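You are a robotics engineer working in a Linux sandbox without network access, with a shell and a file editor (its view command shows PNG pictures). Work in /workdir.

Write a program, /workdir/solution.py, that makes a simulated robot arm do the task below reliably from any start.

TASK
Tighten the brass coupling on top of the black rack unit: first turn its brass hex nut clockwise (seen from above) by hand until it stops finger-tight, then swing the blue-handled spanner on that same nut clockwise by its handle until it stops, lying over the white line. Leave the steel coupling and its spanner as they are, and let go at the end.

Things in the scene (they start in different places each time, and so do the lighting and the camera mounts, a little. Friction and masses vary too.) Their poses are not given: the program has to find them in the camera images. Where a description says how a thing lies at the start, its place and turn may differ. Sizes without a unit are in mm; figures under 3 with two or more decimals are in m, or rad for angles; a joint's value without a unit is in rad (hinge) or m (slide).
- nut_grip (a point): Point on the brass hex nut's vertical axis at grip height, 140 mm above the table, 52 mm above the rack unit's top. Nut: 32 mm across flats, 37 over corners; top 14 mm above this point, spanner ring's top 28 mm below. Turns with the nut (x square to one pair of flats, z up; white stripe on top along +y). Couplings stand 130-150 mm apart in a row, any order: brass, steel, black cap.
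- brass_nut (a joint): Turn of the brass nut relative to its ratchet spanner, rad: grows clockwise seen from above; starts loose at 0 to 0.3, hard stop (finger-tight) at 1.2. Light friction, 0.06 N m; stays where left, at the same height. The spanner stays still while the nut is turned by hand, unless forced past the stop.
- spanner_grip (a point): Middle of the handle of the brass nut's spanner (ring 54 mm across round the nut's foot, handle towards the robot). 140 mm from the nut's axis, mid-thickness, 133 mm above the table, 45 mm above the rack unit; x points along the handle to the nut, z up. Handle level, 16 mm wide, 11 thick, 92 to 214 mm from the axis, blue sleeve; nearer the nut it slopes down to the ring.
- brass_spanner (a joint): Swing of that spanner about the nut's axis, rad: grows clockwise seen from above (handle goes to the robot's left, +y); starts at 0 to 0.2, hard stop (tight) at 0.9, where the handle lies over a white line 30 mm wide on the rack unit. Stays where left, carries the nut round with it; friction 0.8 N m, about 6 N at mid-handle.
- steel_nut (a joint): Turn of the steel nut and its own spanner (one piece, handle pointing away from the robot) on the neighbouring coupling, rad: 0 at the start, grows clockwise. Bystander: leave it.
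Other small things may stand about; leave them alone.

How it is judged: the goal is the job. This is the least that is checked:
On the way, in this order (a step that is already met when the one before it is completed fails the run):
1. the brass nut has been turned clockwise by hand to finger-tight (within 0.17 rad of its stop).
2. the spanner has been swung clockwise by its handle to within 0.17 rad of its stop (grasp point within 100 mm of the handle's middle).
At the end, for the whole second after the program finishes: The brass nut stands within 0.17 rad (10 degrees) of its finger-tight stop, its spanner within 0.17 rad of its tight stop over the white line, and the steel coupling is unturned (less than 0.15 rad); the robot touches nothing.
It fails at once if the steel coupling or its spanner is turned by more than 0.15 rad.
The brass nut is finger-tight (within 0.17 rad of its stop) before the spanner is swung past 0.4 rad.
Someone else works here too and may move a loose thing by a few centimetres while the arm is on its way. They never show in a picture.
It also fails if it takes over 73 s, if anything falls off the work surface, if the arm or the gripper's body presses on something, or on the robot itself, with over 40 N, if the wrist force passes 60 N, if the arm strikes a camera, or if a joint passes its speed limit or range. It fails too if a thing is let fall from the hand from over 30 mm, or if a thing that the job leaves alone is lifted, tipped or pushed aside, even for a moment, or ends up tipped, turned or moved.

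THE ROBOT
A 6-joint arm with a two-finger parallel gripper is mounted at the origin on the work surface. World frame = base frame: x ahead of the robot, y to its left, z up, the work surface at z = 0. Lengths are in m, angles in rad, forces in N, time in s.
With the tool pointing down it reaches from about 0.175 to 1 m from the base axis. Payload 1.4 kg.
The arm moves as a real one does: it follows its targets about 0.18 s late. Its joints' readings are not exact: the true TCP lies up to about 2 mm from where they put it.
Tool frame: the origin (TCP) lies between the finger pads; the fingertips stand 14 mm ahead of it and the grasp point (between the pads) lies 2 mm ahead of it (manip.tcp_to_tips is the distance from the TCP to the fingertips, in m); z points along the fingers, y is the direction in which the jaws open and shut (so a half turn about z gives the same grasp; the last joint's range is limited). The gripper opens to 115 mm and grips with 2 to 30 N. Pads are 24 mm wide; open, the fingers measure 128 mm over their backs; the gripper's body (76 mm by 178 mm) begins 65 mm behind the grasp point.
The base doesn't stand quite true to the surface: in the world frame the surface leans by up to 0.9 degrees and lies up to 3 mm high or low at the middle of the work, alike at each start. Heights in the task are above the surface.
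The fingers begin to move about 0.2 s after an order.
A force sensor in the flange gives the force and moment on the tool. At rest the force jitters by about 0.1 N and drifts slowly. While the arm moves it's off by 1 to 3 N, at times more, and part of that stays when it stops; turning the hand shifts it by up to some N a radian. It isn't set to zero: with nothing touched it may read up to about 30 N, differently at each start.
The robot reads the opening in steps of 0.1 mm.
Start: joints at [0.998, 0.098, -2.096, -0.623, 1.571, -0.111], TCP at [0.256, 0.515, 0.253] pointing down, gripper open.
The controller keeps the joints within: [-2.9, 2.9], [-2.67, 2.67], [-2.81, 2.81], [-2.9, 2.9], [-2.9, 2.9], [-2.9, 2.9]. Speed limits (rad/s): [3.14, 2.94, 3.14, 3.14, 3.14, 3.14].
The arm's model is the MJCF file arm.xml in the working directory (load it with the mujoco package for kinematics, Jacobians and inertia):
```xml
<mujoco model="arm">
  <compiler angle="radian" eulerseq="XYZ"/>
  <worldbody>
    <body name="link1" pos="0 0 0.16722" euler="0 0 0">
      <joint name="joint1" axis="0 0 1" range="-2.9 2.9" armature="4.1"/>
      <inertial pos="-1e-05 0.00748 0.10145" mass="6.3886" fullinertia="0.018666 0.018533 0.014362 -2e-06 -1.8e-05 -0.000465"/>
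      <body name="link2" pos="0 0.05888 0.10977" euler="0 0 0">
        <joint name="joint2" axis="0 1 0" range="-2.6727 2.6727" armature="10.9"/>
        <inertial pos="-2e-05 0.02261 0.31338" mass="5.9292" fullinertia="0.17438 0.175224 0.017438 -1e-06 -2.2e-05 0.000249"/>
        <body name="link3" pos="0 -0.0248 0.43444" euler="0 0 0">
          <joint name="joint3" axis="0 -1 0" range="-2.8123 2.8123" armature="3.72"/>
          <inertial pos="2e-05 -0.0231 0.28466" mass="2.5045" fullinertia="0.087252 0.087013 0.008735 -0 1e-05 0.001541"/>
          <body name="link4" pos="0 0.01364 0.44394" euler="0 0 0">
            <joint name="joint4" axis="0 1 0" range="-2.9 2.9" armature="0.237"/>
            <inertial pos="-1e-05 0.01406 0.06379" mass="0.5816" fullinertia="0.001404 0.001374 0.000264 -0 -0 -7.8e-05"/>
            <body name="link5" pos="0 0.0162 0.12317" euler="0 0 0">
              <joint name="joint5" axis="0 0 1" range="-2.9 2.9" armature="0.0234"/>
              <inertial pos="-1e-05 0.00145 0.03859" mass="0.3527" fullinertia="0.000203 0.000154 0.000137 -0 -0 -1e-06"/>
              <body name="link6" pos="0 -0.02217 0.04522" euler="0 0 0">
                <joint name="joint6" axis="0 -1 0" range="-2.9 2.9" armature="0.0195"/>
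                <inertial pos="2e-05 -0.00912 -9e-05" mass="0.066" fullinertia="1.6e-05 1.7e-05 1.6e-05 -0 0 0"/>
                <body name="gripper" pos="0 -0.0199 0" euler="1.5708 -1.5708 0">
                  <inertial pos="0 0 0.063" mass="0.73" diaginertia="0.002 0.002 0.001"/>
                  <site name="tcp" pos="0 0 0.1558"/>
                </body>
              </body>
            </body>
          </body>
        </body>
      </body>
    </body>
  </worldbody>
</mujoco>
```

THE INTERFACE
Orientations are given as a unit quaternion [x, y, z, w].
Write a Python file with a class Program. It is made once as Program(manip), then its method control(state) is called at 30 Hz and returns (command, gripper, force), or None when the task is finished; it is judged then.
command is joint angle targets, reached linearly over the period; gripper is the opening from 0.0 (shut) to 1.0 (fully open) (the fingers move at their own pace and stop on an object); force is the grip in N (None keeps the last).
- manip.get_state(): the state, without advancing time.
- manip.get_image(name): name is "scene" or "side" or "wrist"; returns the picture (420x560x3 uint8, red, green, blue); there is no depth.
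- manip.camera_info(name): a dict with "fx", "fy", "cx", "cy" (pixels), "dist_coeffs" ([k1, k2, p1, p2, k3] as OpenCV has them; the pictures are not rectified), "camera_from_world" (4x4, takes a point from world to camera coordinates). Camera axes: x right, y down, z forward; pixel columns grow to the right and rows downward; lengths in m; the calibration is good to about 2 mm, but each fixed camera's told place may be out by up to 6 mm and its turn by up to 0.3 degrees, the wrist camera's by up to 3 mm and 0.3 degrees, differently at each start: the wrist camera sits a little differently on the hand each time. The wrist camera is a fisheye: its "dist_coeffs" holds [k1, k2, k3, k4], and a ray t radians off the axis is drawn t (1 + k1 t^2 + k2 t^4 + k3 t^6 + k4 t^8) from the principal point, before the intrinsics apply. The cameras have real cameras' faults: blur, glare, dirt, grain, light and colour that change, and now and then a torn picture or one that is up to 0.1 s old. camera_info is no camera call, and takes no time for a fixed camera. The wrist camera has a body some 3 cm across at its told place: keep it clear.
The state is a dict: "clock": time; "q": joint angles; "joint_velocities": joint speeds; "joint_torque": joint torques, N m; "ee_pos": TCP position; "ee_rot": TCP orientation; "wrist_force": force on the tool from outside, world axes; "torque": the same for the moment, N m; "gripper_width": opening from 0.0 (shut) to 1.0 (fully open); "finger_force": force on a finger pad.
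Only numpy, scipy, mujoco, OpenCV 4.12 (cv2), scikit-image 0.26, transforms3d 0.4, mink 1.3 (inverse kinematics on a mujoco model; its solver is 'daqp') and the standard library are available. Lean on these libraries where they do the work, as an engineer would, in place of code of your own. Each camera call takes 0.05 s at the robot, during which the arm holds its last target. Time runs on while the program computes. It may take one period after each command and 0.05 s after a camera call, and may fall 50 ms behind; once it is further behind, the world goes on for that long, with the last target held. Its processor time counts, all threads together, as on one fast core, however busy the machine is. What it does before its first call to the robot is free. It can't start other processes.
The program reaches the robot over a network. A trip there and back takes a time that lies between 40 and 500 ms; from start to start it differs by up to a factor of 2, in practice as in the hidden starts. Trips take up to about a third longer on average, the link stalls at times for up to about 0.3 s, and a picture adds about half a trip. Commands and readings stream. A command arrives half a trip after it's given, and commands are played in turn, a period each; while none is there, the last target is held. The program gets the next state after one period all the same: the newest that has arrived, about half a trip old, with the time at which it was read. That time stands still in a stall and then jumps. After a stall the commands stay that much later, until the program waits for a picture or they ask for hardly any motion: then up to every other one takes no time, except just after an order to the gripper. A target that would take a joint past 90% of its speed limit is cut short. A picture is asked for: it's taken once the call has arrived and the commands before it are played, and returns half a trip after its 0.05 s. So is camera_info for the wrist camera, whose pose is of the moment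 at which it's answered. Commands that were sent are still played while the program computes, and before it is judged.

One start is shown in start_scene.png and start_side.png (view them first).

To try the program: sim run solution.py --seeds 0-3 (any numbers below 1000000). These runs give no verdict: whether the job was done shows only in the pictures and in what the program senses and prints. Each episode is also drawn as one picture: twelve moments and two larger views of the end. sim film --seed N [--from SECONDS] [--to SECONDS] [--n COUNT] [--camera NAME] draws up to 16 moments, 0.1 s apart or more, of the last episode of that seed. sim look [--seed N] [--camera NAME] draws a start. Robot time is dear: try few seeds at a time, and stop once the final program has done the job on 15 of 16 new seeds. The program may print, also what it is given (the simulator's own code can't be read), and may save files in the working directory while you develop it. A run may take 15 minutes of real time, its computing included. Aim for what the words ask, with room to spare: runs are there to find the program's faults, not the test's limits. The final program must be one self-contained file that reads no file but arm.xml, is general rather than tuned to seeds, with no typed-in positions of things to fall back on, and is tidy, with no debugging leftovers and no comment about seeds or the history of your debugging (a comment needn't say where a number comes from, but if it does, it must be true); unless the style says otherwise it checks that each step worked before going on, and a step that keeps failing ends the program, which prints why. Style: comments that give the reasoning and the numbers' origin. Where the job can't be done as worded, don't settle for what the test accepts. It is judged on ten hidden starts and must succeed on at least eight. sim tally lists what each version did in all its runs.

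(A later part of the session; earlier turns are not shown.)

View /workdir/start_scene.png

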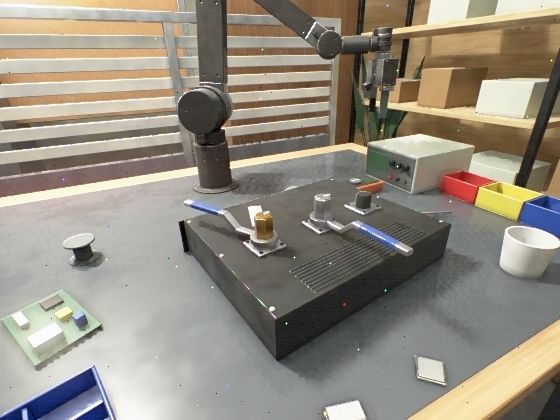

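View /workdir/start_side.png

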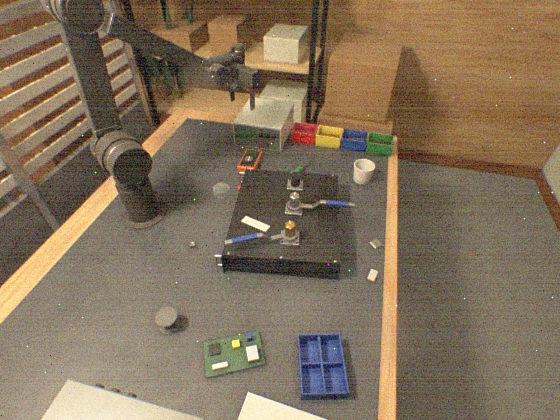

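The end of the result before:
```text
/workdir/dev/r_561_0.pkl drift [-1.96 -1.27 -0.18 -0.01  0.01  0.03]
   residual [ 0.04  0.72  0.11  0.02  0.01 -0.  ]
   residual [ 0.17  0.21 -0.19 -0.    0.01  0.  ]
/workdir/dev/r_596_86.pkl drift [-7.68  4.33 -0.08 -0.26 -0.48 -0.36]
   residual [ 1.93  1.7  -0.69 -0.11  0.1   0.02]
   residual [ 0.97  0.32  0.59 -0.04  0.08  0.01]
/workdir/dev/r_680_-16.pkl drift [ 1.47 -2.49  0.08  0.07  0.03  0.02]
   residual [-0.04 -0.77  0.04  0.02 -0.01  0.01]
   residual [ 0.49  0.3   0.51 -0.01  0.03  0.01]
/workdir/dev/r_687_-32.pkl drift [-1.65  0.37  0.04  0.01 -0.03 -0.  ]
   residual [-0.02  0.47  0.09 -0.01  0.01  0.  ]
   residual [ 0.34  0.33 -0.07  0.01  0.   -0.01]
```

```bash
cd /workdir; sim run solution.py --seeds 100-103
```

```text
seed 100: ran (44.32 s, 0.93 s of it while the program computed)
  peaks (forces smoothed over 0.04 s; joint_speed as a share of its limit): {'wrist_N': 26.17, 'joint_speed': 0.58}
  printed:
    Survey: nut at [0.614 0.238] (match 0.94), spanner heading 0.50 (contrast 74)
    Centring: shift 3.5 mm, camera error 2.5 mm, matches [0.88 0.91]
    Grip: 31.9 mm, side force 1.7 N
    Stop felt: load 0.43 against 0.07 running
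    Survey: nut at [0.614 0.238] (match 0.94), spanner heading 0.50 (contrast 77)
    Nut: seen at 0.15, hand turned 1.05, now seen at 1.20
    Grip: 15.9 mm, side force 2.4 N
    Stop felt: load 21.47 against 3.46 running
    Survey: nut at [0.614 0.24 ] (match 0.94), spanner heading -0.24 (contrast 34)
    Spanner: hand swung 0.76, seen to have swung 0.74 in all
    Done: the nut is finger-tight and the spanner is at its stop.
seed 101: ran (46.01 s, 0.94 s of it while the program computed)
  peaks (forces smoothed over 0.04 s; joint_speed as a share of its limit): {'wrist_N': 23.95, 'joint_speed': 0.6}
  printed:
    Survey: nut at [ 0.606 -0.254] (match 0.93), spanner heading 0.15 (contrast 67)
    Centring: shift 3.6 mm, camera error 4.3 mm, matches [0.89 0.87]
    Grip: 32.5 mm, side force -2.1 N
    Stop felt: load 0.41 against 0.00 running
    Survey: nut at [ 0.606 -0.254] (match 0.92), spanner heading 0.15 (contrast 65)
    Nut: seen at 0.15, hand turned 1.09, now seen at 1.20
    Grip: 15.9 mm, side force 0.0 N
    Stop felt: load 17.72 against 4.71 running
    Survey: nut at [ 0.606 -0.251] (match 0.92), spanner heading -0.62 (contrast 78)
    Spanner: hand swung 0.78, seen to have swung 0.76 in all
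    Done: the nut is finger-tight and the spanner is at its stop.
seed 102: ran (47.33 s, 0.92 s of it while the program computed)
  peaks (forces smoothed over 0.04 s; joint_speed as a share of its limit): {'wrist_N': 29.01, 'joint_speed': 0.59}
  printed:
    Survey: nut at [0.668 0.112] (match 0.92), spanner heading 0.21 (contrast 65)
    Centring: shift 1.8 mm, camera error 1.0 mm, matches [0.86 0.87]
    Grip: 32.2 mm, side force 1.0 N
    Stop felt: load 0.44 against 0.06 running
    Survey: nut at [0.668 0.113] (match 0.91), spanner heading 0.21 (contrast 64)
    Nut: seen at 0.21, hand turned 1.02, now seen at 1.25
    Grip: 16.0 mm, side force 1.6 N
    Stop felt: load 23.70 against 3.75 running
    Survey: nut at [0.668 0.113] (match 0.91), spanner heading -0.55 (contrast 65)
    Spanner: hand swung 0.77, seen to have swung 0.76 in all
    Done: the nut is finger-tight and the spanner is at its stop.
seed 103: ran (46.89 s, 0.9 s of it while the program computed)
  peaks (forces smoothed over 0.04 s; joint_speed as a share of its limit): {'wrist_N': 26.98, 'joint_speed': 0.61}
  printed:
    Survey: nut at [ 0.659 -0.077] (match 0.94), spanner heading 0.65 (contrast 60)
    Centring: shift 4.9 mm, camera error 4.0 mm, matches [0.91 0.91]
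    Grip: 32.0 mm, side force 4.1 N
    Stop felt: load 0.41 against 0.05 running
    Survey: nut at [ 0.659 -0.077] (match 0.94), spanner heading 0.65 (contrast 64)
    Nut: seen at 0.30, hand turned 0.92, now seen at 1.20
    Grip: 16.0 mm, side force 1.3 N
    Stop felt: load 17.24 against 4.12 running
    Survey: nut at [ 0.657 -0.075] (match 0.94), spanner heading -0.12 (contrast 51)
    Spanner: hand swung 0.78, seen to have swung 0.77 in all
    Done: the nut is finger-tight and the spanner is at its stop.
seed 100 drawn, picture: /workdir/pics/film_13_100.png
seed 101 drawn, picture: /workdir/pics/film_13_101.png
seed 102 drawn, picture: /workdir/pics/film_13_102.png
seed 103 drawn, picture: /workdir/pics/film_13_103.png
4 run
```

```bash
cd /workdir; python -c "
import cv2,numpy as np
ims=[cv2.imread(f'pics/film_13_{i}.png')[675:] for i in range(100,104)]
cv2.imwrite('dev/m.png',np.vstack([np.hstack([i[:,:600] for i in ims[:2]]),np.hstack([i[:,:600] for i in ims[2:]])]))"; cat solution.py
```

View /workdir/dev/m.png

```text
"""Tighten the brass coupling: the nut by hand, then its spanner.

The fixed cameras find the coupling roughly and the wrist camera measures it. Both turns end at
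a hard stop that is felt with the force sensor, and each is then checked in a new picture.

Units are m, rad, N and s. Headings are anticlockwise seen from above, so tightening lowers
them. The spanner's heading points along its handle towards the nut.
"""
from collections import deque
from dataclasses import dataclass

import cv2
import mink
import mujoco
import numpy as np
from scipy import ndimage
from scipy.spatial.transform import Rotation

PERIOD = 1 / 30

# Sizes and travels from the task description.
NUT_GRIP_Z = 0.140
NUT_TOP_Z = NUT_GRIP_Z + 0.014
NUT_FOOT_Z = NUT_GRIP_Z - 0.028     # below this the spanner's ring hides the nut
NUT_FLATS = 0.032
NUT_CORNERS = 0.037
NUT_MEAN_START = 0.15               # starts at 0 to 0.3
NUT_STOP = 1.2
HANDLE_Z = 0.133
HANDLE_TOP_Z = HANDLE_Z + 0.0055
HANDLE_WIDTH = 0.016
HANDLE_RADIUS = 0.140
SPANNER_TRAVEL = (0.7, 0.9)         # starts at 0 to 0.2, stops at 0.9
FULL_OPENING = 0.115
GRASP_AHEAD = 0.002                 # grasp point ahead of the TCP
SIXTH = np.pi / 3                   # a hexagon repeats after this turn

SLEEVE = (0.115, 0.185)             # the wrist pictures show blue from 110 to 189 mm off the axis
HOVER_Z = NUT_GRIP_Z + 0.060        # fingertips pass 34 mm over the nuts, the tallest parts

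# Measured: the nut matches its outline at 0.9 in plain light and 0.5 under glare, other places
# at 0.15 to 0.35; the sleeve's contrast is 70 and 14 grey levels. A match alone is never
# trusted: it must have the sleeve beside it, or agree with a second view.
MIN_HEX_SCORE = 0.33
MIN_SLEEVE_SCORE = 4.0

# One wrist sighting may be out by the sum of the stated camera, height and joint errors.
MAX_SIGHTING_ERROR = 0.012

ATTEMPTS = 3


@dataclass(frozen=True)
class Turn:
    """How one part is gripped and turned about the nut's axis."""
    radius: float       # of the grasp point
    z: float
    width: float        # of the part between the jaws
    grip: float
    speed: float        # peak rad/s while the stop cannot be near
    creep: float        # rad/s while feeling for it
    sense: tuple        # picks the load that resists the turn out of the tool-frame wrench
    friction: float     # nominal running load
    rise: float         # load above the running friction that means the stop, while creeping
    jolt: float         # the same at speed, where the sensor is less true


# The stop is felt about 0.45 s late (servo lag and network), so the creep speeds keep the
# overrun to 0.05 rad at the nut and 2.5 mm at the handle. The grips act as slipping clutches.
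# The jaws were measured to cam over the flats at 0.04 N m per N of grip, so 10 N is well above
# the nut's friction (0.06 N m) and well below the spanner's (0.8 N m).
NUT = Turn(radius=0.0, z=NUT_GRIP_Z, width=NUT_FLATS, grip=10.0, speed=0.6, creep=0.12,
           sense=(0, 0, 0, 0, 0, -1), friction=0.06, rise=0.13, jolt=0.22)
# 12 N jaws yield at twice that sideways: ample for the 6 N needed, and with the pads' drag
# still far from the 60 N wrist limit. Gripping 2 mm low keeps the thin handle well up the pads.
SPANNER = Turn(radius=HANDLE_RADIUS, z=HANDLE_Z - 0.002, width=HANDLE_WIDTH, grip=12.0, speed=0.3,
               creep=0.035, sense=(0, 1, 0, 0, 0, 0), friction=6.0, rise=6.0, jolt=12.0)


class StepFailed(Exception):
    """A step cannot be completed; the message says why."""


def unit(heading):
    return np.stack([np.cos(heading), np.sin(heading)], axis=-1)


def wrap(angle, period=2 * np.pi):
    return (angle + period / 2) % period - period / 2


def at_height(xy, z):
    return np.concatenate([xy, np.full(np.shape(xy)[:-1] + (1,), z)], axis=-1)


def ease(duration):
    """Shares of the way, one per period, of a minimum-jerk move."""
    u = np.linspace(0, 1, max(2, round(duration / PERIOD)) + 1)[1:]
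    return u ** 3 * (10 - 15 * u + 6 * u ** 2)


# ---------------------------------------------------------------------------------- vision

class View:
    """A calibrated picture, reduced to "yellowness": red minus blue, in grey levels.

    Brass is high and the sleeves are low. Glare bleaches them to cream and pale cyan, which
    this difference still separates from white. Only local contrast is used, never a fixed colour.
    """

    def __init__(self, image, info, fisheye):
        rgb = cv2.medianBlur(image, 3).astype(np.float32)       # the median removes hot pixels
        self.yellow = cv2.GaussianBlur(rgb[..., 0] - rgb[..., 2], (0, 0), 1.0)
        self.matrix = np.array([[info["fx"], 0, info["cx"]],
                                [0, info["fy"], info["cy"]], [0, 0, 1]])
        self.distortion = np.array(info["dist_coeffs"], float)
        self.from_world = np.array(info["camera_from_world"], float)
        self.position = np.linalg.inv(self.from_world)[:3, 3]
        self.fisheye = fisheye

    def pixels(self, points):
        """Pixels of world points; those far outside the lens model's range land off the picture."""
        local = points.reshape(-1, 3) @ self.from_world[:3, :3].T + self.from_world[:3, 3]
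        ahead = np.linalg.norm(local[:, :2], axis=1) < 1.3 * local[:, 2]
        local[~ahead] = (0, 0, 1)
        if self.fisheye:
            uv = cv2.fisheye.distortPoints((local[:, :2] / local[:, 2:])[:, None],
                                           self.matrix, self.distortion)
        else:
            uv = cv2.projectPoints(local, np.zeros(3), np.zeros(3), self.matrix, self.distortion)[0]
        uv[~ahead] = -1e4
        return uv.reshape(points.shape[:-1] + (2,))

    def read(self, uv):
        return ndimage.map_coordinates(self.yellow, [uv[..., 1], uv[..., 0]],
                                       order=1, mode="nearest")

    def sample(self, xy, z):
        return self.read(self.pixels(at_height(xy, z)))

    def brass_contrast(self, xy):
        """How much yellower a nut-sized spot is than anything on a ring round it.

        Taking the ring's yellowest point rejects bins and the bench's wooden edge.
        """
        points = at_height(xy, NUT_GRIP_Z)
        uv = self.pixels(points)
        scale = self.matrix[0, 0] / np.linalg.norm(points - self.position, axis=-1, keepdims=True)
        around = unit(np.arange(12) * np.pi / 6)
        spot = np.mean([self.read(uv + 0.008 * scale * d) for d in around[::2]], axis=0)
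        ring = np.max([self.read(uv + 0.050 * scale * d) for d in around], axis=0)
        return np.maximum(spot - ring, 0)

    def find_handle(self, nut, headings, flank):
        """(heading, score) of the blue bar that radiates from the nut.

        The score is how much bluer the bar is than both strips `flank` to its sides.
        """
        along = unit(headings)[:, None, None]
        across = unit(headings + np.pi / 2)[:, None, None]
        radii = np.linspace(*SLEEVE, 16)[None, :, None, None]
        strip = np.linspace(-0.45, 0.45, 7)[None, None, :, None] * HANDLE_WIDTH
        left, bar, right = (
            self.sample(nut - radii * along + (strip + side) * across, HANDLE_TOP_Z).mean(axis=2)
            for side in (flank, 0, -flank))
        score = np.median(np.minimum(left, right) - bar, axis=1)
        best = np.argmax(score)
        return headings[best], score[best]

    def find_hexagon(self, guess, reach):
        """(centre, heading of a flat's normal, score) of the brass nut within `reach` of guess.

        The picture is redrawn on the plane of the nut's top and its edge directions are matched
        with the outline of the hexagonal prism as this camera sees it. Edges count by direction
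        rather than strength, so the faint ones under glare have their say. A perfect match is 1.
        """
        cell = 0.0005
        shrink = (self.position[2] - NUT_TOP_Z) / (self.position[2] - NUT_FOOT_Z)
        foot_shift = (self.position[:2] - guess) * (1 - shrink)
        half = int((NUT_CORNERS / 2 + np.abs(foot_shift).max()) / cell) + 8
        span = int(reach / cell)
        axis = np.arange(-half - span, half + span + 1) * cell
        plan = self.sample(guess + np.stack(np.meshgrid(axis, axis), axis=-1), NUT_TOP_Z)
        edges = gradient(plan, 1.5)
        strength = np.linalg.norm(edges, axis=-1, keepdims=True)
        edges /= strength + 2 * np.median(strength) + 0.1      # the median is the grain's level

        best = (None, None, -np.inf)
        for heading in np.arange(0, SIXTH, SIXTH / 30):
            top = NUT_CORNERS / 2 * unit(heading + SIXTH * (np.arange(6) + 0.5))
            corners = np.vstack([top, top * shrink + foot_shift]) / cell + half
            shape = np.zeros((2 * half + 1,) * 2, np.uint8)
            cv2.fillConvexPoly(shape, cv2.convexHull(np.round(16 * corners).astype(np.int32)),
                               255, cv2.LINE_8, 4)
            outline = gradient(shape, 1.5)
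            outline /= np.linalg.norm(outline, axis=-1).sum()
            _, score, _, place = cv2.minMaxLoc(cv2.matchTemplate(edges, outline, cv2.TM_CCORR))
            if score > best[2]:
                best = (guess + (np.array(place) - span) * cell, heading, score)
        return best


def gradient(image, blur):
    smooth = cv2.GaussianBlur(image.astype(np.float32), (0, 0), blur)
    return np.dstack(np.gradient(smooth)[::-1])


def headings_towards(nut):
    """Headings the brass spanner can have: unlike the steel one, its handle faces the robot."""
    return np.arctan2(nut[1], nut[0]) + np.arange(-1.4, 1.4, 0.04)


def coupling_candidates(views):
    """Likely (nut position, spanner heading) pairs from the fixed cameras, best first.

    The evidence is a yellow spot at nut height with a blue handle beside it. It is multiplied
    over the cameras, with a floor of 2 grey levels so that one dazzled camera cannot veto.
    """
    step = 0.006
    grid = np.stack(np.meshgrid(np.arange(0.175, 1.0, step), np.arange(-0.7, 0.7, step)), axis=-1)
    # The cameras' told poses may each be out by some 10 mm at this range: spread their votes.
    votes = [ndimage.gaussian_filter(view.brass_contrast(grid), 0.008 / step) for view in views]
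    brass = np.prod([vote + 2 for vote in votes], axis=0)
    # Both the nut and its handle have to be within the arm's reach of 0.175 to 1 m.
    distance = np.linalg.norm(grid, axis=-1)
    brass[(distance < 0.175 + HANDLE_RADIUS) | (distance > 0.95)] = 0
    peaks = np.argwhere((brass == ndimage.maximum_filter(brass, 11)) & (brass > 8))
    ranked = []
    for peak in sorted(map(tuple, peaks), key=lambda p: -brass[p])[:12]:
        nut = grid[peak]
        handles = [view.find_handle(nut, headings_towards(nut), 0.035) for view in views]
        score = brass[peak] * np.prod([max(blue, 0) + 2 for _, blue in handles])
        ranked.append((score, nut, max(handles, key=lambda handle: handle[1])[0]))
    ranked.sort(key=lambda entry: -entry[0])
    # Only serious rivals to the best are worth sending the arm to.
    return [(nut, heading) for score, nut, heading in ranked if score > 0.1 * ranked[0][0]]


# ------------------------------------------------------------------------------ kinematics

class Kinematics:
    """The arm's model, for a hand that always points straight down."""

    def __init__(self):
        self.configuration = mink.Configuration(mujoco.MjModel.from_xml_path("arm.xml"))
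        self.task = mink.FrameTask("tcp", "site", position_cost=1.0, orientation_cost=0.3)
        self.limits = [mink.ConfigurationLimit(self.configuration.model)]

    def forward(self, q):
        self.configuration.update(np.array(q))
        return self.configuration.get_transform_frame_to_world("tcp", "site").as_matrix()

    def inverse(self, position, heading, seed):
        """Joints near `seed` that put the grasp point at position, tool x along heading."""
        target = np.eye(4)
        target[:3, :3] = Rotation.from_euler("ZX", [heading, np.pi]).as_matrix()
        target[:3, 3] = position + np.array([0, 0, GRASP_AHEAD])
        self.task.set_target(mink.SE3.from_matrix(target))
        self.configuration.update(np.array(seed))
        for _ in range(100):
            if np.abs(self.task.compute_error(self.configuration)).max() < 1e-5:
                return self.configuration.q.copy()
            step = mink.solve_ik(self.configuration, [self.task], 1.0, "daqp", 1e-6,
                                 limits=self.limits)
            self.configuration.integrate_inplace(step * 0.3 / max(0.3, np.abs(step).max()), 1.0)
        raise StepFailed(f"the arm cannot reach {np.round(position, 3)}")


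# --------------------------------------------------------------------------------- program

class Program:
    """The job is one generator: every `yield` sends the present targets for one period."""

    def __init__(self, manip):
        self.kinematics = Kinematics()
        self.manip = manip
        self.state = manip.get_state()
        self.q = np.array(self.state["q"])
        self.opening, self.grip = FULL_OPENING, 10.0
        self.position = self.heading = None     # commanded grasp point and heading of tool x

        # The arm is at rest, so one call gives the wrist camera's told place on the hand.
        self.info = {name: manip.camera_info(name) for name in ("scene", "side", "wrist")}
        self.camera_from_tool = (np.array(self.info["wrist"]["camera_from_world"])
                                 @ self.kinematics.forward(self.q))

        self.wrenches = deque(maxlen=3)
        self.zero, self.zero_heading = np.zeros(6), 0.0
        self.drift = np.zeros(6)                # change of the sensor's offset per rad of heading
        self.nut = self.flats = self.spanner = None
        self.job = self.run()

    def control(self, state):
        self.state = state
        # The sensor's offset turns with the hand, so readings are kept in the tool frame.
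        to_tool = Rotation.from_quat(state["ee_rot"]).inv()
        self.wrenches.append(to_tool.apply([state["wrist_force"], state["torque"]]).ravel())
        try:
            next(self.job)
        except StopIteration:
            return None
        return self.q, self.opening / FULL_OPENING, self.grip

    def run(self):
        try:
            yield from self.find_coupling()
            yield from self.tighten_nut()
            yield from self.tighten_spanner()
            print("Done: the nut is finger-tight and the spanner is at its stop.")
        except StepFailed as failure:
            print(f"Giving up: {failure}.")
            if self.position is not None and self.position[2] < HOVER_Z:
                yield from self.let_go()

    # ---- the steps

    def find_coupling(self):
        """Visit what the fixed cameras propose until the wrist camera confirms it."""
        views = [self.look(name) for name in ("scene", "side")]
        for nut, heading in coupling_candidates(views)[:ATTEMPTS]:
            self.nut, self.spanner = nut, heading
            seen = yield from self.survey()
            if seen is not None:
                self.nut = seen
                return
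        raise StepFailed("found no brass nut with a blue handle beside it")

    def survey(self):
        """Measure the flats and the spanner; return the nut as seen, or None if either is missing.

        The camera sits 81 mm along tool x, so this pose puts it over the nut, with the whole
        handle in sight between the fingers. Nut and handle come from the same picture, so the
        camera's mounting error drops out of the spanner's heading.
        """
        self.opening = FULL_OPENING
        for aside in (0.0, 0.06, -0.06):        # a step aside moves the glare off the parts
            place = self.nut - 0.081 * unit(self.spanner) + aside * unit(self.spanner + np.pi / 2)
            yield from self.move(at_height(place, NUT_GRIP_Z + 0.14), self.spanner)
            view = self.look("wrist")
            # The reach allows for the fixed cameras' error and for a shift of a few centimetres.
            nut, flats, hex_score = view.find_hexagon(self.nut, reach=0.05)
            headings = self.spanner + np.arange(-0.6, 0.6, 0.004)
            spanner, sleeve_score = view.find_handle(nut, headings, HANDLE_WIDTH)
            print(f"Survey: nut at {np.round(nut, 3)} (match {hex_score:.2f}), "
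                  f"spanner heading {spanner:.2f} (contrast {sleeve_score:.0f})")
            if hex_score > MIN_HEX_SCORE and sleeve_score > MIN_SLEEVE_SCORE:
                self.flats, self.spanner = flats, spanner
                return nut
        return None

    def resurvey(self):
        """Survey after a turn, and centre afresh if the coupling is no longer where it was."""
        seen = yield from self.survey()
        if seen is None:
            raise StepFailed("lost sight of the nut or its spanner")
        if np.linalg.norm(seen - self.nut) > MAX_SIGHTING_ERROR:
            self.nut = seen
            yield from self.centre_on_nut(self.spanner)

    def centre_on_nut(self, heading):
        """Find the nut's axis free of the camera's mounting error, ending at `heading` above it.

        With the nut at the same place in the picture, the camera's error (and that of the assumed
        height) is a fixed vector in the hand's frame: seen = nut + R(heading) error. Two headings
        a quarter turn apart give both vectors. With points as complex numbers, R is exp(i heading).

        The same turn in free air calibrates the force sensor, whose offset was seen to shift by
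        up to 0.4 N m and 9 N per rad of heading: enough to fake a stop, or to hide one.
        """
        headings = np.array([heading - np.pi / 2, heading])
        for ahead in (0.0, 0.03, -0.04):        # each retry sees the nut from a new angle
            seen, scores, offsets = [], [], []
            for turn in headings:
                yield from self.move(at_height(self.nut + ahead * unit(turn), HOVER_Z), turn)
                offsets.append(np.mean(self.wrenches, axis=0))
                centre, _, score = self.look("wrist").find_hexagon(self.nut, reach=0.04)
                seen.append(complex(*centre))
                scores.append(score)
            self.drift = (offsets[1] - offsets[0]) / (headings[1] - headings[0])
            axis, error = np.linalg.solve(np.c_[np.ones(2), np.exp(1j * headings)], seen)
            shift = abs(axis - complex(*self.nut))
            print(f"Centring: shift {1e3 * shift:.1f} mm, camera error {1e3 * abs(error):.1f} mm, "
                  f"matches {np.round(scores, 2)}")
            if min(scores) > MIN_HEX_SCORE and max(abs(error), shift) < MAX_SIGHTING_ERROR:
                self.nut = np.array([axis.real, axis.imag])
                return
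            if scores[1] > MIN_HEX_SCORE:       # it may have been moved: follow the latest view
                self.nut = centre
        raise StepFailed("the pictures do not agree on the nut's axis")

    def nut_angle(self, expected):
        """The nut's turn in its spanner, from the last survey.

        The pictures show a pair of flats square to the handle at zero turn. That gives the turn
        only modulo a sixth, so the value nearest to `expected` is taken.
        """
        return expected + wrap(self.spanner - self.flats - expected, SIXTH)

    def tighten_nut(self):
        angle = self.nut_angle(NUT_MEAN_START)
        for attempt in range(ATTEMPTS):
            # Jaws square to the pair of flats that centres the turn on the spanner's heading.
            middle = self.spanner + NUT_STOP / 2
            heading = middle + wrap(self.flats + np.pi / 2 - middle, SIXTH)
            if attempt == 0:
                yield from self.centre_on_nut(heading)
            # Under glare the flats are measured only to about 0.08 rad: creep from well before.
            left = NUT_STOP - angle
            travel, stopped = yield from self.work(NUT, heading, left - 0.2, left + 0.35)
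            yield from self.resurvey()
            before, angle = angle, self.nut_angle(min(angle + travel, NUT_STOP))
            print(f"Nut: seen at {before:.2f}, hand turned {travel:.2f}, now seen at {angle:.2f}")
            if stopped and angle > NUT_STOP - 0.12:
                return
        raise StepFailed("the nut did not come finger-tight")

    def tighten_spanner(self):
        start, swung = self.spanner, 0.0
        for _ in range(ATTEMPTS):
            # The margins cover a handle heading measured to 0.02 rad and the give of the grip.
            least, most = np.subtract(SPANNER_TRAVEL, swung)
            travel, stopped = yield from self.work(SPANNER, self.spanner, least - 0.06, most + 0.12)
            left_at = self.spanner = self.spanner - travel
            yield from self.resurvey()
            swung = start - self.spanner
            print(f"Spanner: hand swung {travel:.2f}, seen to have swung {swung:.2f} in all")
            if stopped and swung > SPANNER_TRAVEL[0] - 0.06 and abs(self.spanner - left_at) < 0.08:
                return
        raise StepFailed("the spanner did not reach its stop")

    # ---- contact

    def wrench(self):
        """Force and moment on the tool since the last tare, tool frame, over 0.1 s."""
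        turned = wrap(self.measured_heading() - self.zero_heading)
        return np.mean(self.wrenches, axis=0) - self.zero - self.drift * turned

    def tare(self):
        self.zero, self.zero_heading = np.mean(self.wrenches, axis=0), self.measured_heading()

    def measured_heading(self):
        tool_x = Rotation.from_quat(self.state["ee_rot"]).apply([1, 0, 0])
        return np.arctan2(tool_x[1], tool_x[0])

    def width(self):
        return self.state["gripper_width"] * FULL_OPENING

    def work(self, part, heading, free, limit):
        """Grip a part, turn it to its stop and let go; return (travel, whether the stop was felt)."""
        result = (0.0, False)
        if (yield from self.grasp(part, heading)):
            result = yield from self.turn_to_stop(part, max(free, 0.0), limit)
        yield from self.let_go()
        return result

    def grasp(self, part, heading):
        """Come straight down on a part and grip it; return whether the jaws stopped at its width."""
        self.opening, self.grip = part.width + 0.030, part.grip
        place = self.nut - part.radius * unit(heading)
        yield from self.move(at_height(place, HOVER_Z), heading)
        yield from self.wait_for_fingers()
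        self.tare()
        for share in ease(1.8):
            self.aim(at_height(place, HOVER_Z + share * (part.z - HOVER_Z)), heading)
            yield
            if abs(self.wrench()[2]) > 10:      # well over the sensor's 1 to 3 N error in motion
                print("Grip: the fingers met something on the way down")
                self.aim(at_height(place, self.state["ee_pos"][2]), heading)
                return False
        yield from self.settle()
        self.tare()
        self.opening = 0.0
        yield from self.wait_for_fingers()
        print(f"Grip: {1e3 * self.width():.1f} mm, side force {self.wrench()[1]:.1f} N")
        return -0.003 < self.width() - part.width < 0.006      # over its corners the nut is +5 mm

    def turn_to_stop(self, part, free, limit):
        """Carry the gripped part clockwise: briskly for `free` rad, then creeping up to `limit`."""
        start = self.heading
        # A minimum-jerk move peaks at 1.875 times its mean speed.
        brisk = free * ease(1.875 * free / part.speed)
        angles = np.concatenate([brisk, np.arange(free, limit, part.creep * PERIOD)])
        give = np.zeros(2)
        loads = deque([part.friction] * 45, maxlen=45)     # median over 1.5 s: running friction
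        for index, angle in enumerate(angles):
            # The axis leans with the surface and is known only to a millimetre or two, so the
            # hand gives way along tool x and z. The 5 N dead band covers the sensor's error;
            # 0.1 mm/s per N is slow enough to be stable with the delay in the loop.
            force = self.wrench()[[0, 2]]
            give += 1e-4 * PERIOD * (force - np.clip(force, -5, 5))
            place = self.nut - (part.radius - give[0]) * unit(start - angle)
            self.aim(at_height(place, part.z - give[1]), start - angle)
            yield
            loads.append(self.wrench() @ part.sense)
            threshold = np.median(loads) + (part.jolt if index < len(brisk) else part.rise)
            if loads[-1] > threshold:
                travel = wrap(start - self.measured_heading())
                # A real stop still pushes back at rest; a jolt or a sensor error does not.
                yield from self.settle()
                load = self.wrench() @ part.sense
                if load > threshold:
                    print(f"Stop felt: load {load:.2f} against {np.median(loads):.2f} running")
                    return travel, True
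        print("No stop felt")
        return angles[-1], False

    def let_go(self):
        self.opening = min(self.width() + 0.028, FULL_OPENING)
        yield from self.wait_for_fingers()
        yield from self.move(at_height(self.position[:2], HOVER_Z), self.heading)

    # ---- motion and pictures

    def aim(self, position, heading):
        self.q = self.kinematics.inverse(position, heading, self.q)
        self.position, self.heading = position, heading

    def move(self, position, heading):
        """Go to a pose in a straight line and come to rest there."""
        if self.position is None:
            self.position = self.state["ee_pos"] - np.array([0, 0, GRASP_AHEAD])
            self.heading = self.measured_heading()
        origin, start = self.position, self.heading
        # Mean speeds of 0.3 m/s and 1 rad/s keep the joints near 60% of their speed limits.
        duration = max(0.4 + np.linalg.norm(position - origin) / 0.3, abs(heading - start) / 1.0)
        for share in ease(duration):
            self.aim(origin + share * (position - origin), start + share * (heading - start))
            yield
        yield from self.settle()

    def settle(self):
        """Wait, 1.2 s at most, until the delayed readings show the arm at rest on its target."""
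        for _ in range(36):
            yield
            if (np.abs(self.state["q"] - self.q).max() < 0.001
                    and np.abs(self.state["joint_velocities"]).max() < 0.01):
                return

    def wait_for_fingers(self):
        """Wait, 3 s at most, until the fingers are at their target or stand pressing on a part."""
        widths = []
        for _ in range(90):
            yield
            widths.append(self.width())
            pressing = (self.opening == 0 and self.state["finger_force"] > 0.5 * self.grip
                        and len(widths) > 10 and np.ptp(widths[-10:]) < 0.0003)
            if pressing or abs(widths[-1] - self.opening) < 0.002:
                return

    def look(self, name):
        """The median of three pictures, which removes a torn one and much of the grain."""
        image = np.median([self.manip.get_image(name) for _ in range(3)], axis=0).astype(np.uint8)
        info = dict(self.info[name])
        if name == "wrist":
            tool = self.kinematics.forward(self.manip.get_state()["q"])
            info["camera_from_world"] = self.camera_from_tool @ np.linalg.inv(tool)
        return View(image, info, fisheye=name == "wrist")
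```

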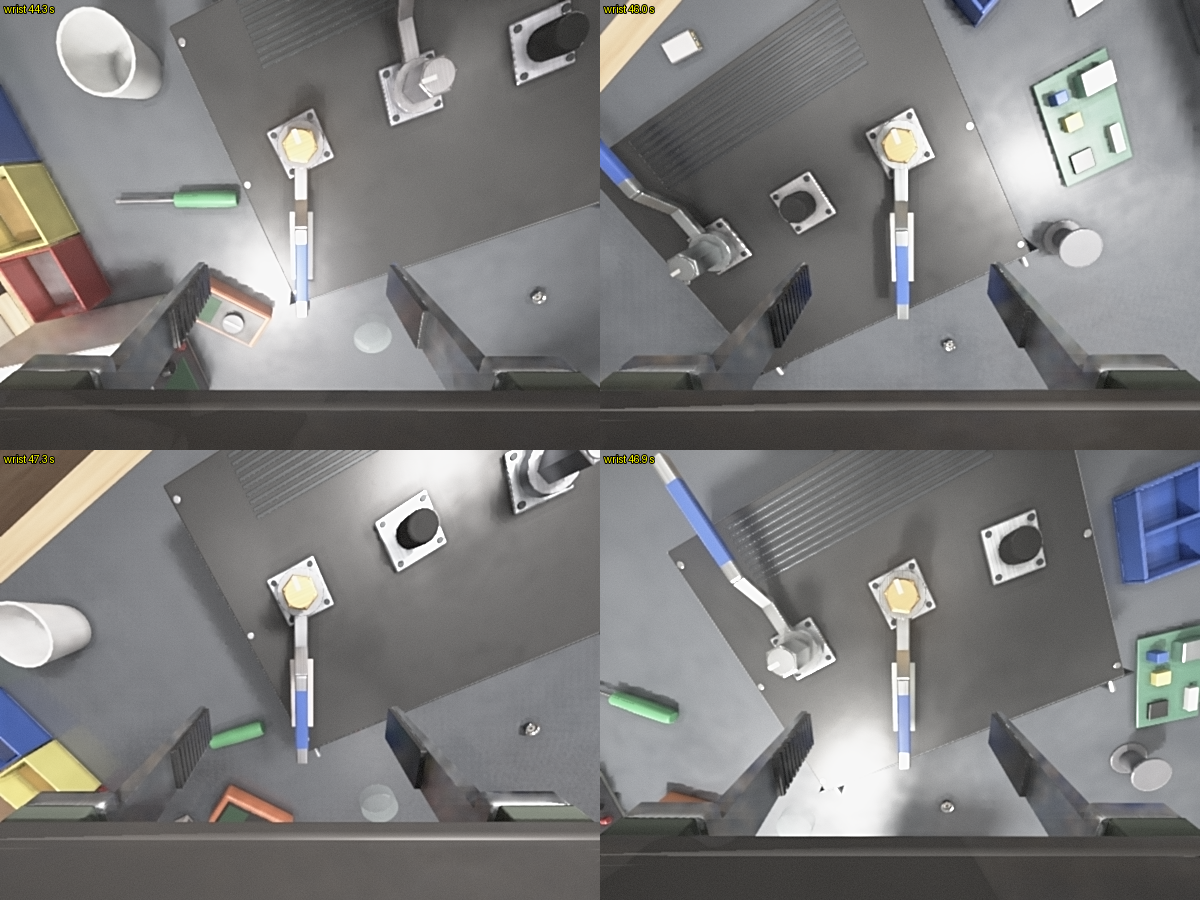

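```bash
cd /workdir; sim run solution.py --seeds 104-109 | grep -v drawn
```

```text
seed 104: ran (46.11 s, 1.0 s of it while the program computed)
  peaks (forces smoothed over 0.04 s; joint_speed as a share of its limit): {'wrist_N': 29.75, 'joint_speed': 0.57}
  printed:
    Survey: nut at [0.614 0.12 ] (match 0.92), spanner heading -0.04 (contrast 63)
    Centring: shift 3.3 mm, camera error 3.5 mm, matches [0.92 0.78]
    Grip: 32.1 mm, side force -0.2 N
    Stop felt: load 0.45 against 0.08 running
    Survey: nut at [0.614 0.119] (match 0.93), spanner heading -0.04 (contrast 63)
    Nut: seen at 0.10, hand turned 1.12, now seen at 1.21
    Grip: 16.0 mm, side force -1.1 N
    Stop felt: load 23.86 against 3.85 running
    Survey: nut at [0.615 0.122] (match 0.89), spanner heading -0.79 (contrast 46)
    Spanner: hand swung 0.76, seen to have swung 0.75 in all
    Done: the nut is finger-tight and the spanner is at its stop.
seed 105: ran (48.73 s, 0.98 s of it while the program computed)
  peaks (forces smoothed over 0.04 s; joint_speed as a share of its limit): {'wrist_N': 19.23, 'joint_speed': 0.61}
  printed:
    Survey: nut at [ 0.644 -0.108] (match 0.92), spanner heading 0.49 (contrast 74)
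    Centring: shift 3.0 mm, camera error 3.2 mm, matches [0.93 0.94]
    Grip: 32.0 mm, side force 1.1 N
    Stop felt: load 0.45 against 0.03 running
    Survey: nut at [ 0.644 -0.108] (match 0.91), spanner heading 0.49 (contrast 74)
    Nut: seen at 0.14, hand turned 1.06, now seen at 1.19
    Grip: 16.0 mm, side force -1.8 N
    Stop felt: load 17.71 against 4.92 running
    Survey: nut at [ 0.642 -0.107] (match 0.90), spanner heading -0.29 (contrast 56)
    Spanner: hand swung 0.80, seen to have swung 0.78 in all
    Done: the nut is finger-tight and the spanner is at its stop.
seed 106: ran (49.48 s, 0.95 s of it while the program computed)
  peaks (forces smoothed over 0.04 s; joint_speed as a share of its limit): {'wrist_N': 29.22, 'joint_speed': 0.58}
  printed:
    Survey: nut at [0.583 0.189] (match 0.93), spanner heading 0.25 (contrast 75)
    Centring: shift 2.1 mm, camera error 1.8 mm, matches [0.84 0.91]
    Grip: 32.0 mm, side force 0.8 N
    Stop felt: load 0.48 against 0.10 running
    Survey: nut at [0.583 0.189] (match 0.93), spanner heading 0.24 (contrast 75)
    Nut: seen at 0.11, hand turned 1.09, now seen at 1.22
    Grip: 16.0 mm, side force 3.9 N
    Stop felt: load 24.28 against 4.13 running
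    Survey: nut at [0.583 0.191] (match 0.94), spanner heading -0.55 (contrast 61)
    Spanner: hand swung 0.80, seen to have swung 0.79 in all
    Done: the nut is finger-tight and the spanner is at its stop.
seed 107: ran (48.13 s, 0.98 s of it while the program computed)
  peaks (forces smoothed over 0.04 s; joint_speed as a share of its limit): {'wrist_N': 29.33, 'joint_speed': 0.59}
  printed:
    Survey: nut at [ 0.605 -0.092] (match 0.92), spanner heading 0.18 (contrast 30)
    Centring: shift 3.0 mm, camera error 2.6 mm, matches [0.83 0.83]
    Grip: 32.0 mm, side force -2.9 N
    Stop felt: load 0.37 against -0.01 running
    Survey: nut at [ 0.605 -0.093] (match 0.93), spanner heading 0.18 (contrast 28)
    Nut: seen at 0.11, hand turned 1.11, now seen at 1.22
    Grip: 16.0 mm, side force -0.2 N
    Stop felt: load 24.92 against 4.84 running
    Survey: nut at [ 0.605 -0.091] (match 0.92), spanner heading -0.70 (contrast 66)
    Spanner: hand swung 0.90, seen to have swung 0.88 in all
    Done: the nut is finger-tight and the spanner is at its stop.
seed 108: ran (43.03 s, 1.02 s of it while the program computed)
  peaks (forces smoothed over 0.04 s; joint_speed as a share of its limit): {'wrist_N': 29.99, 'joint_speed': 0.58}
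  printed:
    Survey: nut at [0.566 0.035] (match 0.93), spanner heading 0.01 (contrast 74)
    Centring: shift 4.0 mm, camera error 3.2 mm, matches [0.92 0.93]
    Grip: 32.1 mm, side force -0.1 N
    Stop felt: load 0.43 against 0.07 running
    Survey: nut at [0.566 0.035] (match 0.93), spanner heading 0.01 (contrast 73)
    Nut: seen at 0.22, hand turned 0.99, now seen at 1.20
    Grip: 16.0 mm, side force 2.4 N
    Stop felt: load 23.90 against 3.65 running
    Survey: nut at [0.567 0.038] (match 0.93), spanner heading -0.72 (contrast 70)
    Spanner: hand swung 0.74, seen to have swung 0.73 in all
    Done: the nut is finger-tight and the spanner is at its stop.
seed 109: ran (49.04 s, 0.99 s of it while the program computed)
  peaks (forces smoothed over 0.04 s; joint_speed as a share of its limit): {'wrist_N': 29.52, 'joint_speed': 0.58}
  printed:
    Survey: nut at [ 0.647 -0.011] (match 0.93), spanner heading 0.20 (contrast 47)
    Centring: shift 3.8 mm, camera error 3.3 mm, matches [0.89 0.81]
    Grip: 32.0 mm, side force -4.2 N
    Stop felt: load 0.47 against 0.09 running
    Survey: nut at [ 0.647 -0.011] (match 0.94), spanner heading 0.20 (contrast 54)
    Nut: seen at 0.06, hand turned 1.15, now seen at 1.25
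    Grip: 16.0 mm, side force -2.2 N
    Stop felt: load 24.33 against 4.04 running
    Survey: nut at [ 0.644 -0.009] (match 0.92), spanner heading -0.61 (contrast 72)
    Spanner: hand swung 0.83, seen to have swung 0.81 in all
    Done: the nut is finger-tight and the spanner is at its stop.
6 run
```

```bash
cd /workdir; sim run solution.py --seeds 110-115 | grep -v drawn; python -c "
import cv2,numpy as np,glob
ims=[cv2.resize(cv2.imread(glob.glob(f'pics/film_*_{i}.png')[0])[675:,:600],(480,360)) for i in range(104,116)]
cv2.imwrite('dev/m.png',np.vstack([np.hstack(ims[i:i+4]) for i in (0,4,8)]))"; sim tally
```

View /workdir/dev/m.png

```text
seed 110: ran (46.26 s, 0.94 s of it while the program computed)
  peaks (forces smoothed over 0.04 s; joint_speed as a share of its limit): {'wrist_N': 28.49, 'joint_speed': 0.58}
  printed:
    Survey: nut at [0.653 0.229] (match 0.94), spanner heading 0.31 (contrast 64)
    Centring: shift 2.9 mm, camera error 2.5 mm, matches [0.91 0.91]
    Grip: 32.2 mm, side force 1.7 N
    Stop felt: load 0.36 against 0.00 running
    Survey: nut at [0.653 0.228] (match 0.93), spanner heading 0.31 (contrast 68)
    Nut: seen at 0.24, hand turned 0.99, now seen at 1.19
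    Grip: 16.0 mm, side force 3.7 N
    Stop felt: load 24.96 against 4.60 running
    Survey: nut at [0.653 0.231] (match 0.93), spanner heading -0.44 (contrast 56)
    Spanner: hand swung 0.77, seen to have swung 0.76 in all
    Done: the nut is finger-tight and the spanner is at its stop.
seed 111: ran (45.58 s, 0.96 s of it while the program computed)
  peaks (forces smoothed over 0.04 s; joint_speed as a share of its limit): {'wrist_N': 30.29, 'joint_speed': 0.61}
  printed:
    Survey: nut at [ 0.612 -0.169] (match 0.95), spanner heading 0.66 (contrast 57)
    Centring: shift 2.6 mm, camera error 3.5 mm, matches [0.91 0.88]
    Grip: 32.1 mm, side force 0.8 N
    Stop felt: load 0.45 against 0.06 running
    Survey: nut at [ 0.611 -0.169] (match 0.95), spanner heading 0.66 (contrast 58)
    Nut: seen at 0.21, hand turned 1.02, now seen at 1.22
    Grip: 15.9 mm, side force -0.2 N
    Stop felt: load 18.52 against 4.12 running
    Survey: nut at [ 0.61  -0.168] (match 0.95), spanner heading -0.09 (contrast 76)
    Spanner: hand swung 0.77, seen to have swung 0.75 in all
    Done: the nut is finger-tight and the spanner is at its stop.
seed 112: ran (43.2 s, 1.03 s of it while the program computed)
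  peaks (forces smoothed over 0.04 s; joint_speed as a share of its limit): {'wrist_N': 26.35, 'joint_speed': 0.58}
  printed:
    Survey: nut at [0.671 0.096] (match 0.92), spanner heading 0.27 (contrast 71)
    Centring: shift 2.8 mm, camera error 2.3 mm, matches [0.89 0.9 ]
    Grip: 32.2 mm, side force -0.2 N
    Stop felt: load 0.43 against 0.10 running
    Survey: nut at [0.671 0.096] (match 0.92), spanner heading 0.27 (contrast 73)
    Nut: seen at 0.27, hand turned 0.93, now seen at 1.18
    Grip: 16.0 mm, side force 1.5 N
    Stop felt: load 21.71 against 3.79 running
    Survey: nut at [0.67  0.097] (match 0.92), spanner heading -0.47 (contrast 69)
    Spanner: hand swung 0.76, seen to have swung 0.75 in all
    Done: the nut is finger-tight and the spanner is at its stop.
seed 113: ran (49.67 s, 1.02 s of it while the program computed)
  peaks (forces smoothed over 0.04 s; joint_speed as a share of its limit): {'wrist_N': 24.92, 'joint_speed': 0.61}
  printed:
    Survey: nut at [ 0.591 -0.247] (match 0.91), spanner heading 0.10 (contrast 47)
    Centring: shift 1.9 mm, camera error 0.8 mm, matches [0.87 0.86]
    Grip: 32.0 mm, side force 3.7 N
    Stop felt: load 0.43 against 0.01 running
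    Survey: nut at [ 0.591 -0.248] (match 0.92), spanner heading 0.10 (contrast 47)
    Nut: seen at 0.24, hand turned 0.96, now seen at 1.19
    Grip: 16.0 mm, side force 1.0 N
    Stop felt: load 19.97 against 5.65 running
    Survey: nut at [ 0.59  -0.248] (match 0.91), spanner heading -0.76 (contrast 50)
    Spanner: hand swung 0.87, seen to have swung 0.86 in all
    Done: the nut is finger-tight and the spanner is at its stop.
seed 114: ran (48.38 s, 0.96 s of it while the program computed)
  peaks (forces smoothed over 0.04 s; joint_speed as a share of its limit): {'wrist_N': 30.1, 'joint_speed': 0.58}
  printed:
    Survey: nut at [0.532 0.175] (match 0.90), spanner heading 0.20 (contrast 63)
    Centring: shift 3.0 mm, camera error 1.8 mm, matches [0.83 0.88]
    Grip: 32.1 mm, side force 2.7 N
    Stop felt: load 0.45 against 0.07 running
    Survey: nut at [0.532 0.174] (match 0.90), spanner heading 0.19 (contrast 61)
    Nut: seen at 0.30, hand turned 0.92, now seen at 1.17
    Grip: 16.0 mm, side force 6.0 N
    Stop felt: load 24.04 against 3.52 running
    Survey: nut at [0.532 0.177] (match 0.92), spanner heading -0.62 (contrast 61)
    Spanner: hand swung 0.83, seen to have swung 0.81 in all
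    Done: the nut is finger-tight and the spanner is at its stop.
seed 115: ran (45.04 s, 0.94 s of it while the program computed)
  peaks (forces smoothed over 0.04 s; joint_speed as a share of its limit): {'wrist_N': 28.17, 'joint_speed': 0.61}
  printed:
    Survey: nut at [ 0.613 -0.088] (match 0.93), spanner heading 0.73 (contrast 74)
    Centring: shift 1.0 mm, camera error 0.5 mm, matches [0.89 0.91]
    Grip: 32.1 mm, side force 3.7 N
    Stop felt: load 0.46 against 0.09 running
    Survey: nut at [ 0.613 -0.088] (match 0.93), spanner heading 0.73 (contrast 73)
    Nut: seen at 0.24, hand turned 0.96, now seen at 1.25
    Grip: 16.0 mm, side force 1.0 N
    Stop felt: load 18.67 against 3.43 running
    Survey: nut at [ 0.613 -0.088] (match 0.82), spanner heading 0.01 (contrast 43)
    Spanner: hand swung 0.74, seen to have swung 0.72 in all
    Done: the nut is finger-tight and the spanner is at its stop.
6 run
version 1, dev/probe.py: 1 runs, on seeds 1; peak wrist force 0 N, highest fall 0 mm, largest shift of a thing to be left alone 0 mm
version 2, dev/base.py: 2 runs, on seeds 0-1; peak wrist force 0 N, highest fall 0 mm, largest shift of a thing to be left alone 0 mm
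version 3, dev/run.py: 2 runs, on seeds 0-1; peak wrist force 31 N, highest fall 0 mm, largest shift of a thing to be left alone 0 mm
version 4, dev/run.py: 4 runs, on seeds 2-5; peak wrist force 37 N, highest fall 0 mm, largest shift of a thing to be left alone 0 mm
version 5, solution.py as it stands: 16 runs, on seeds 100-115; peak wrist force 30 N, highest fall 0 mm, largest shift of a thing to be left alone 0 mm
```

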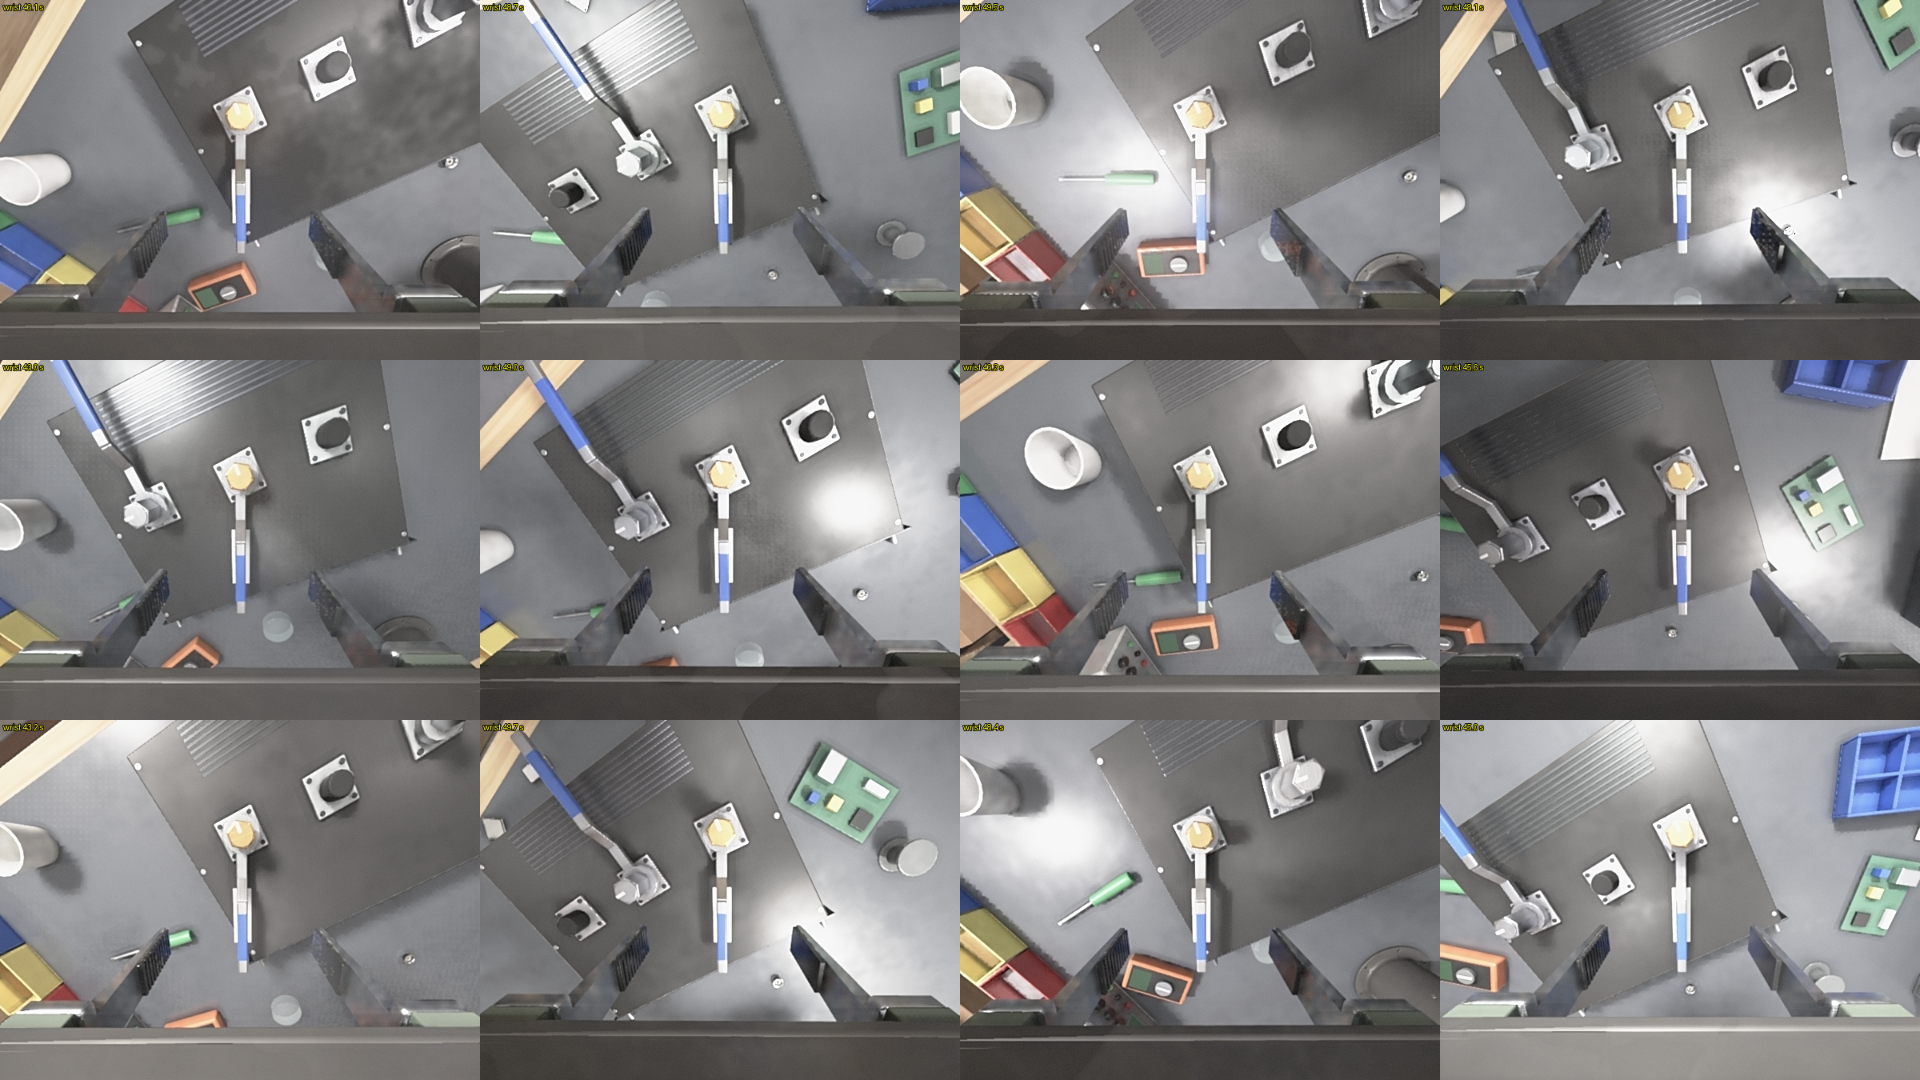

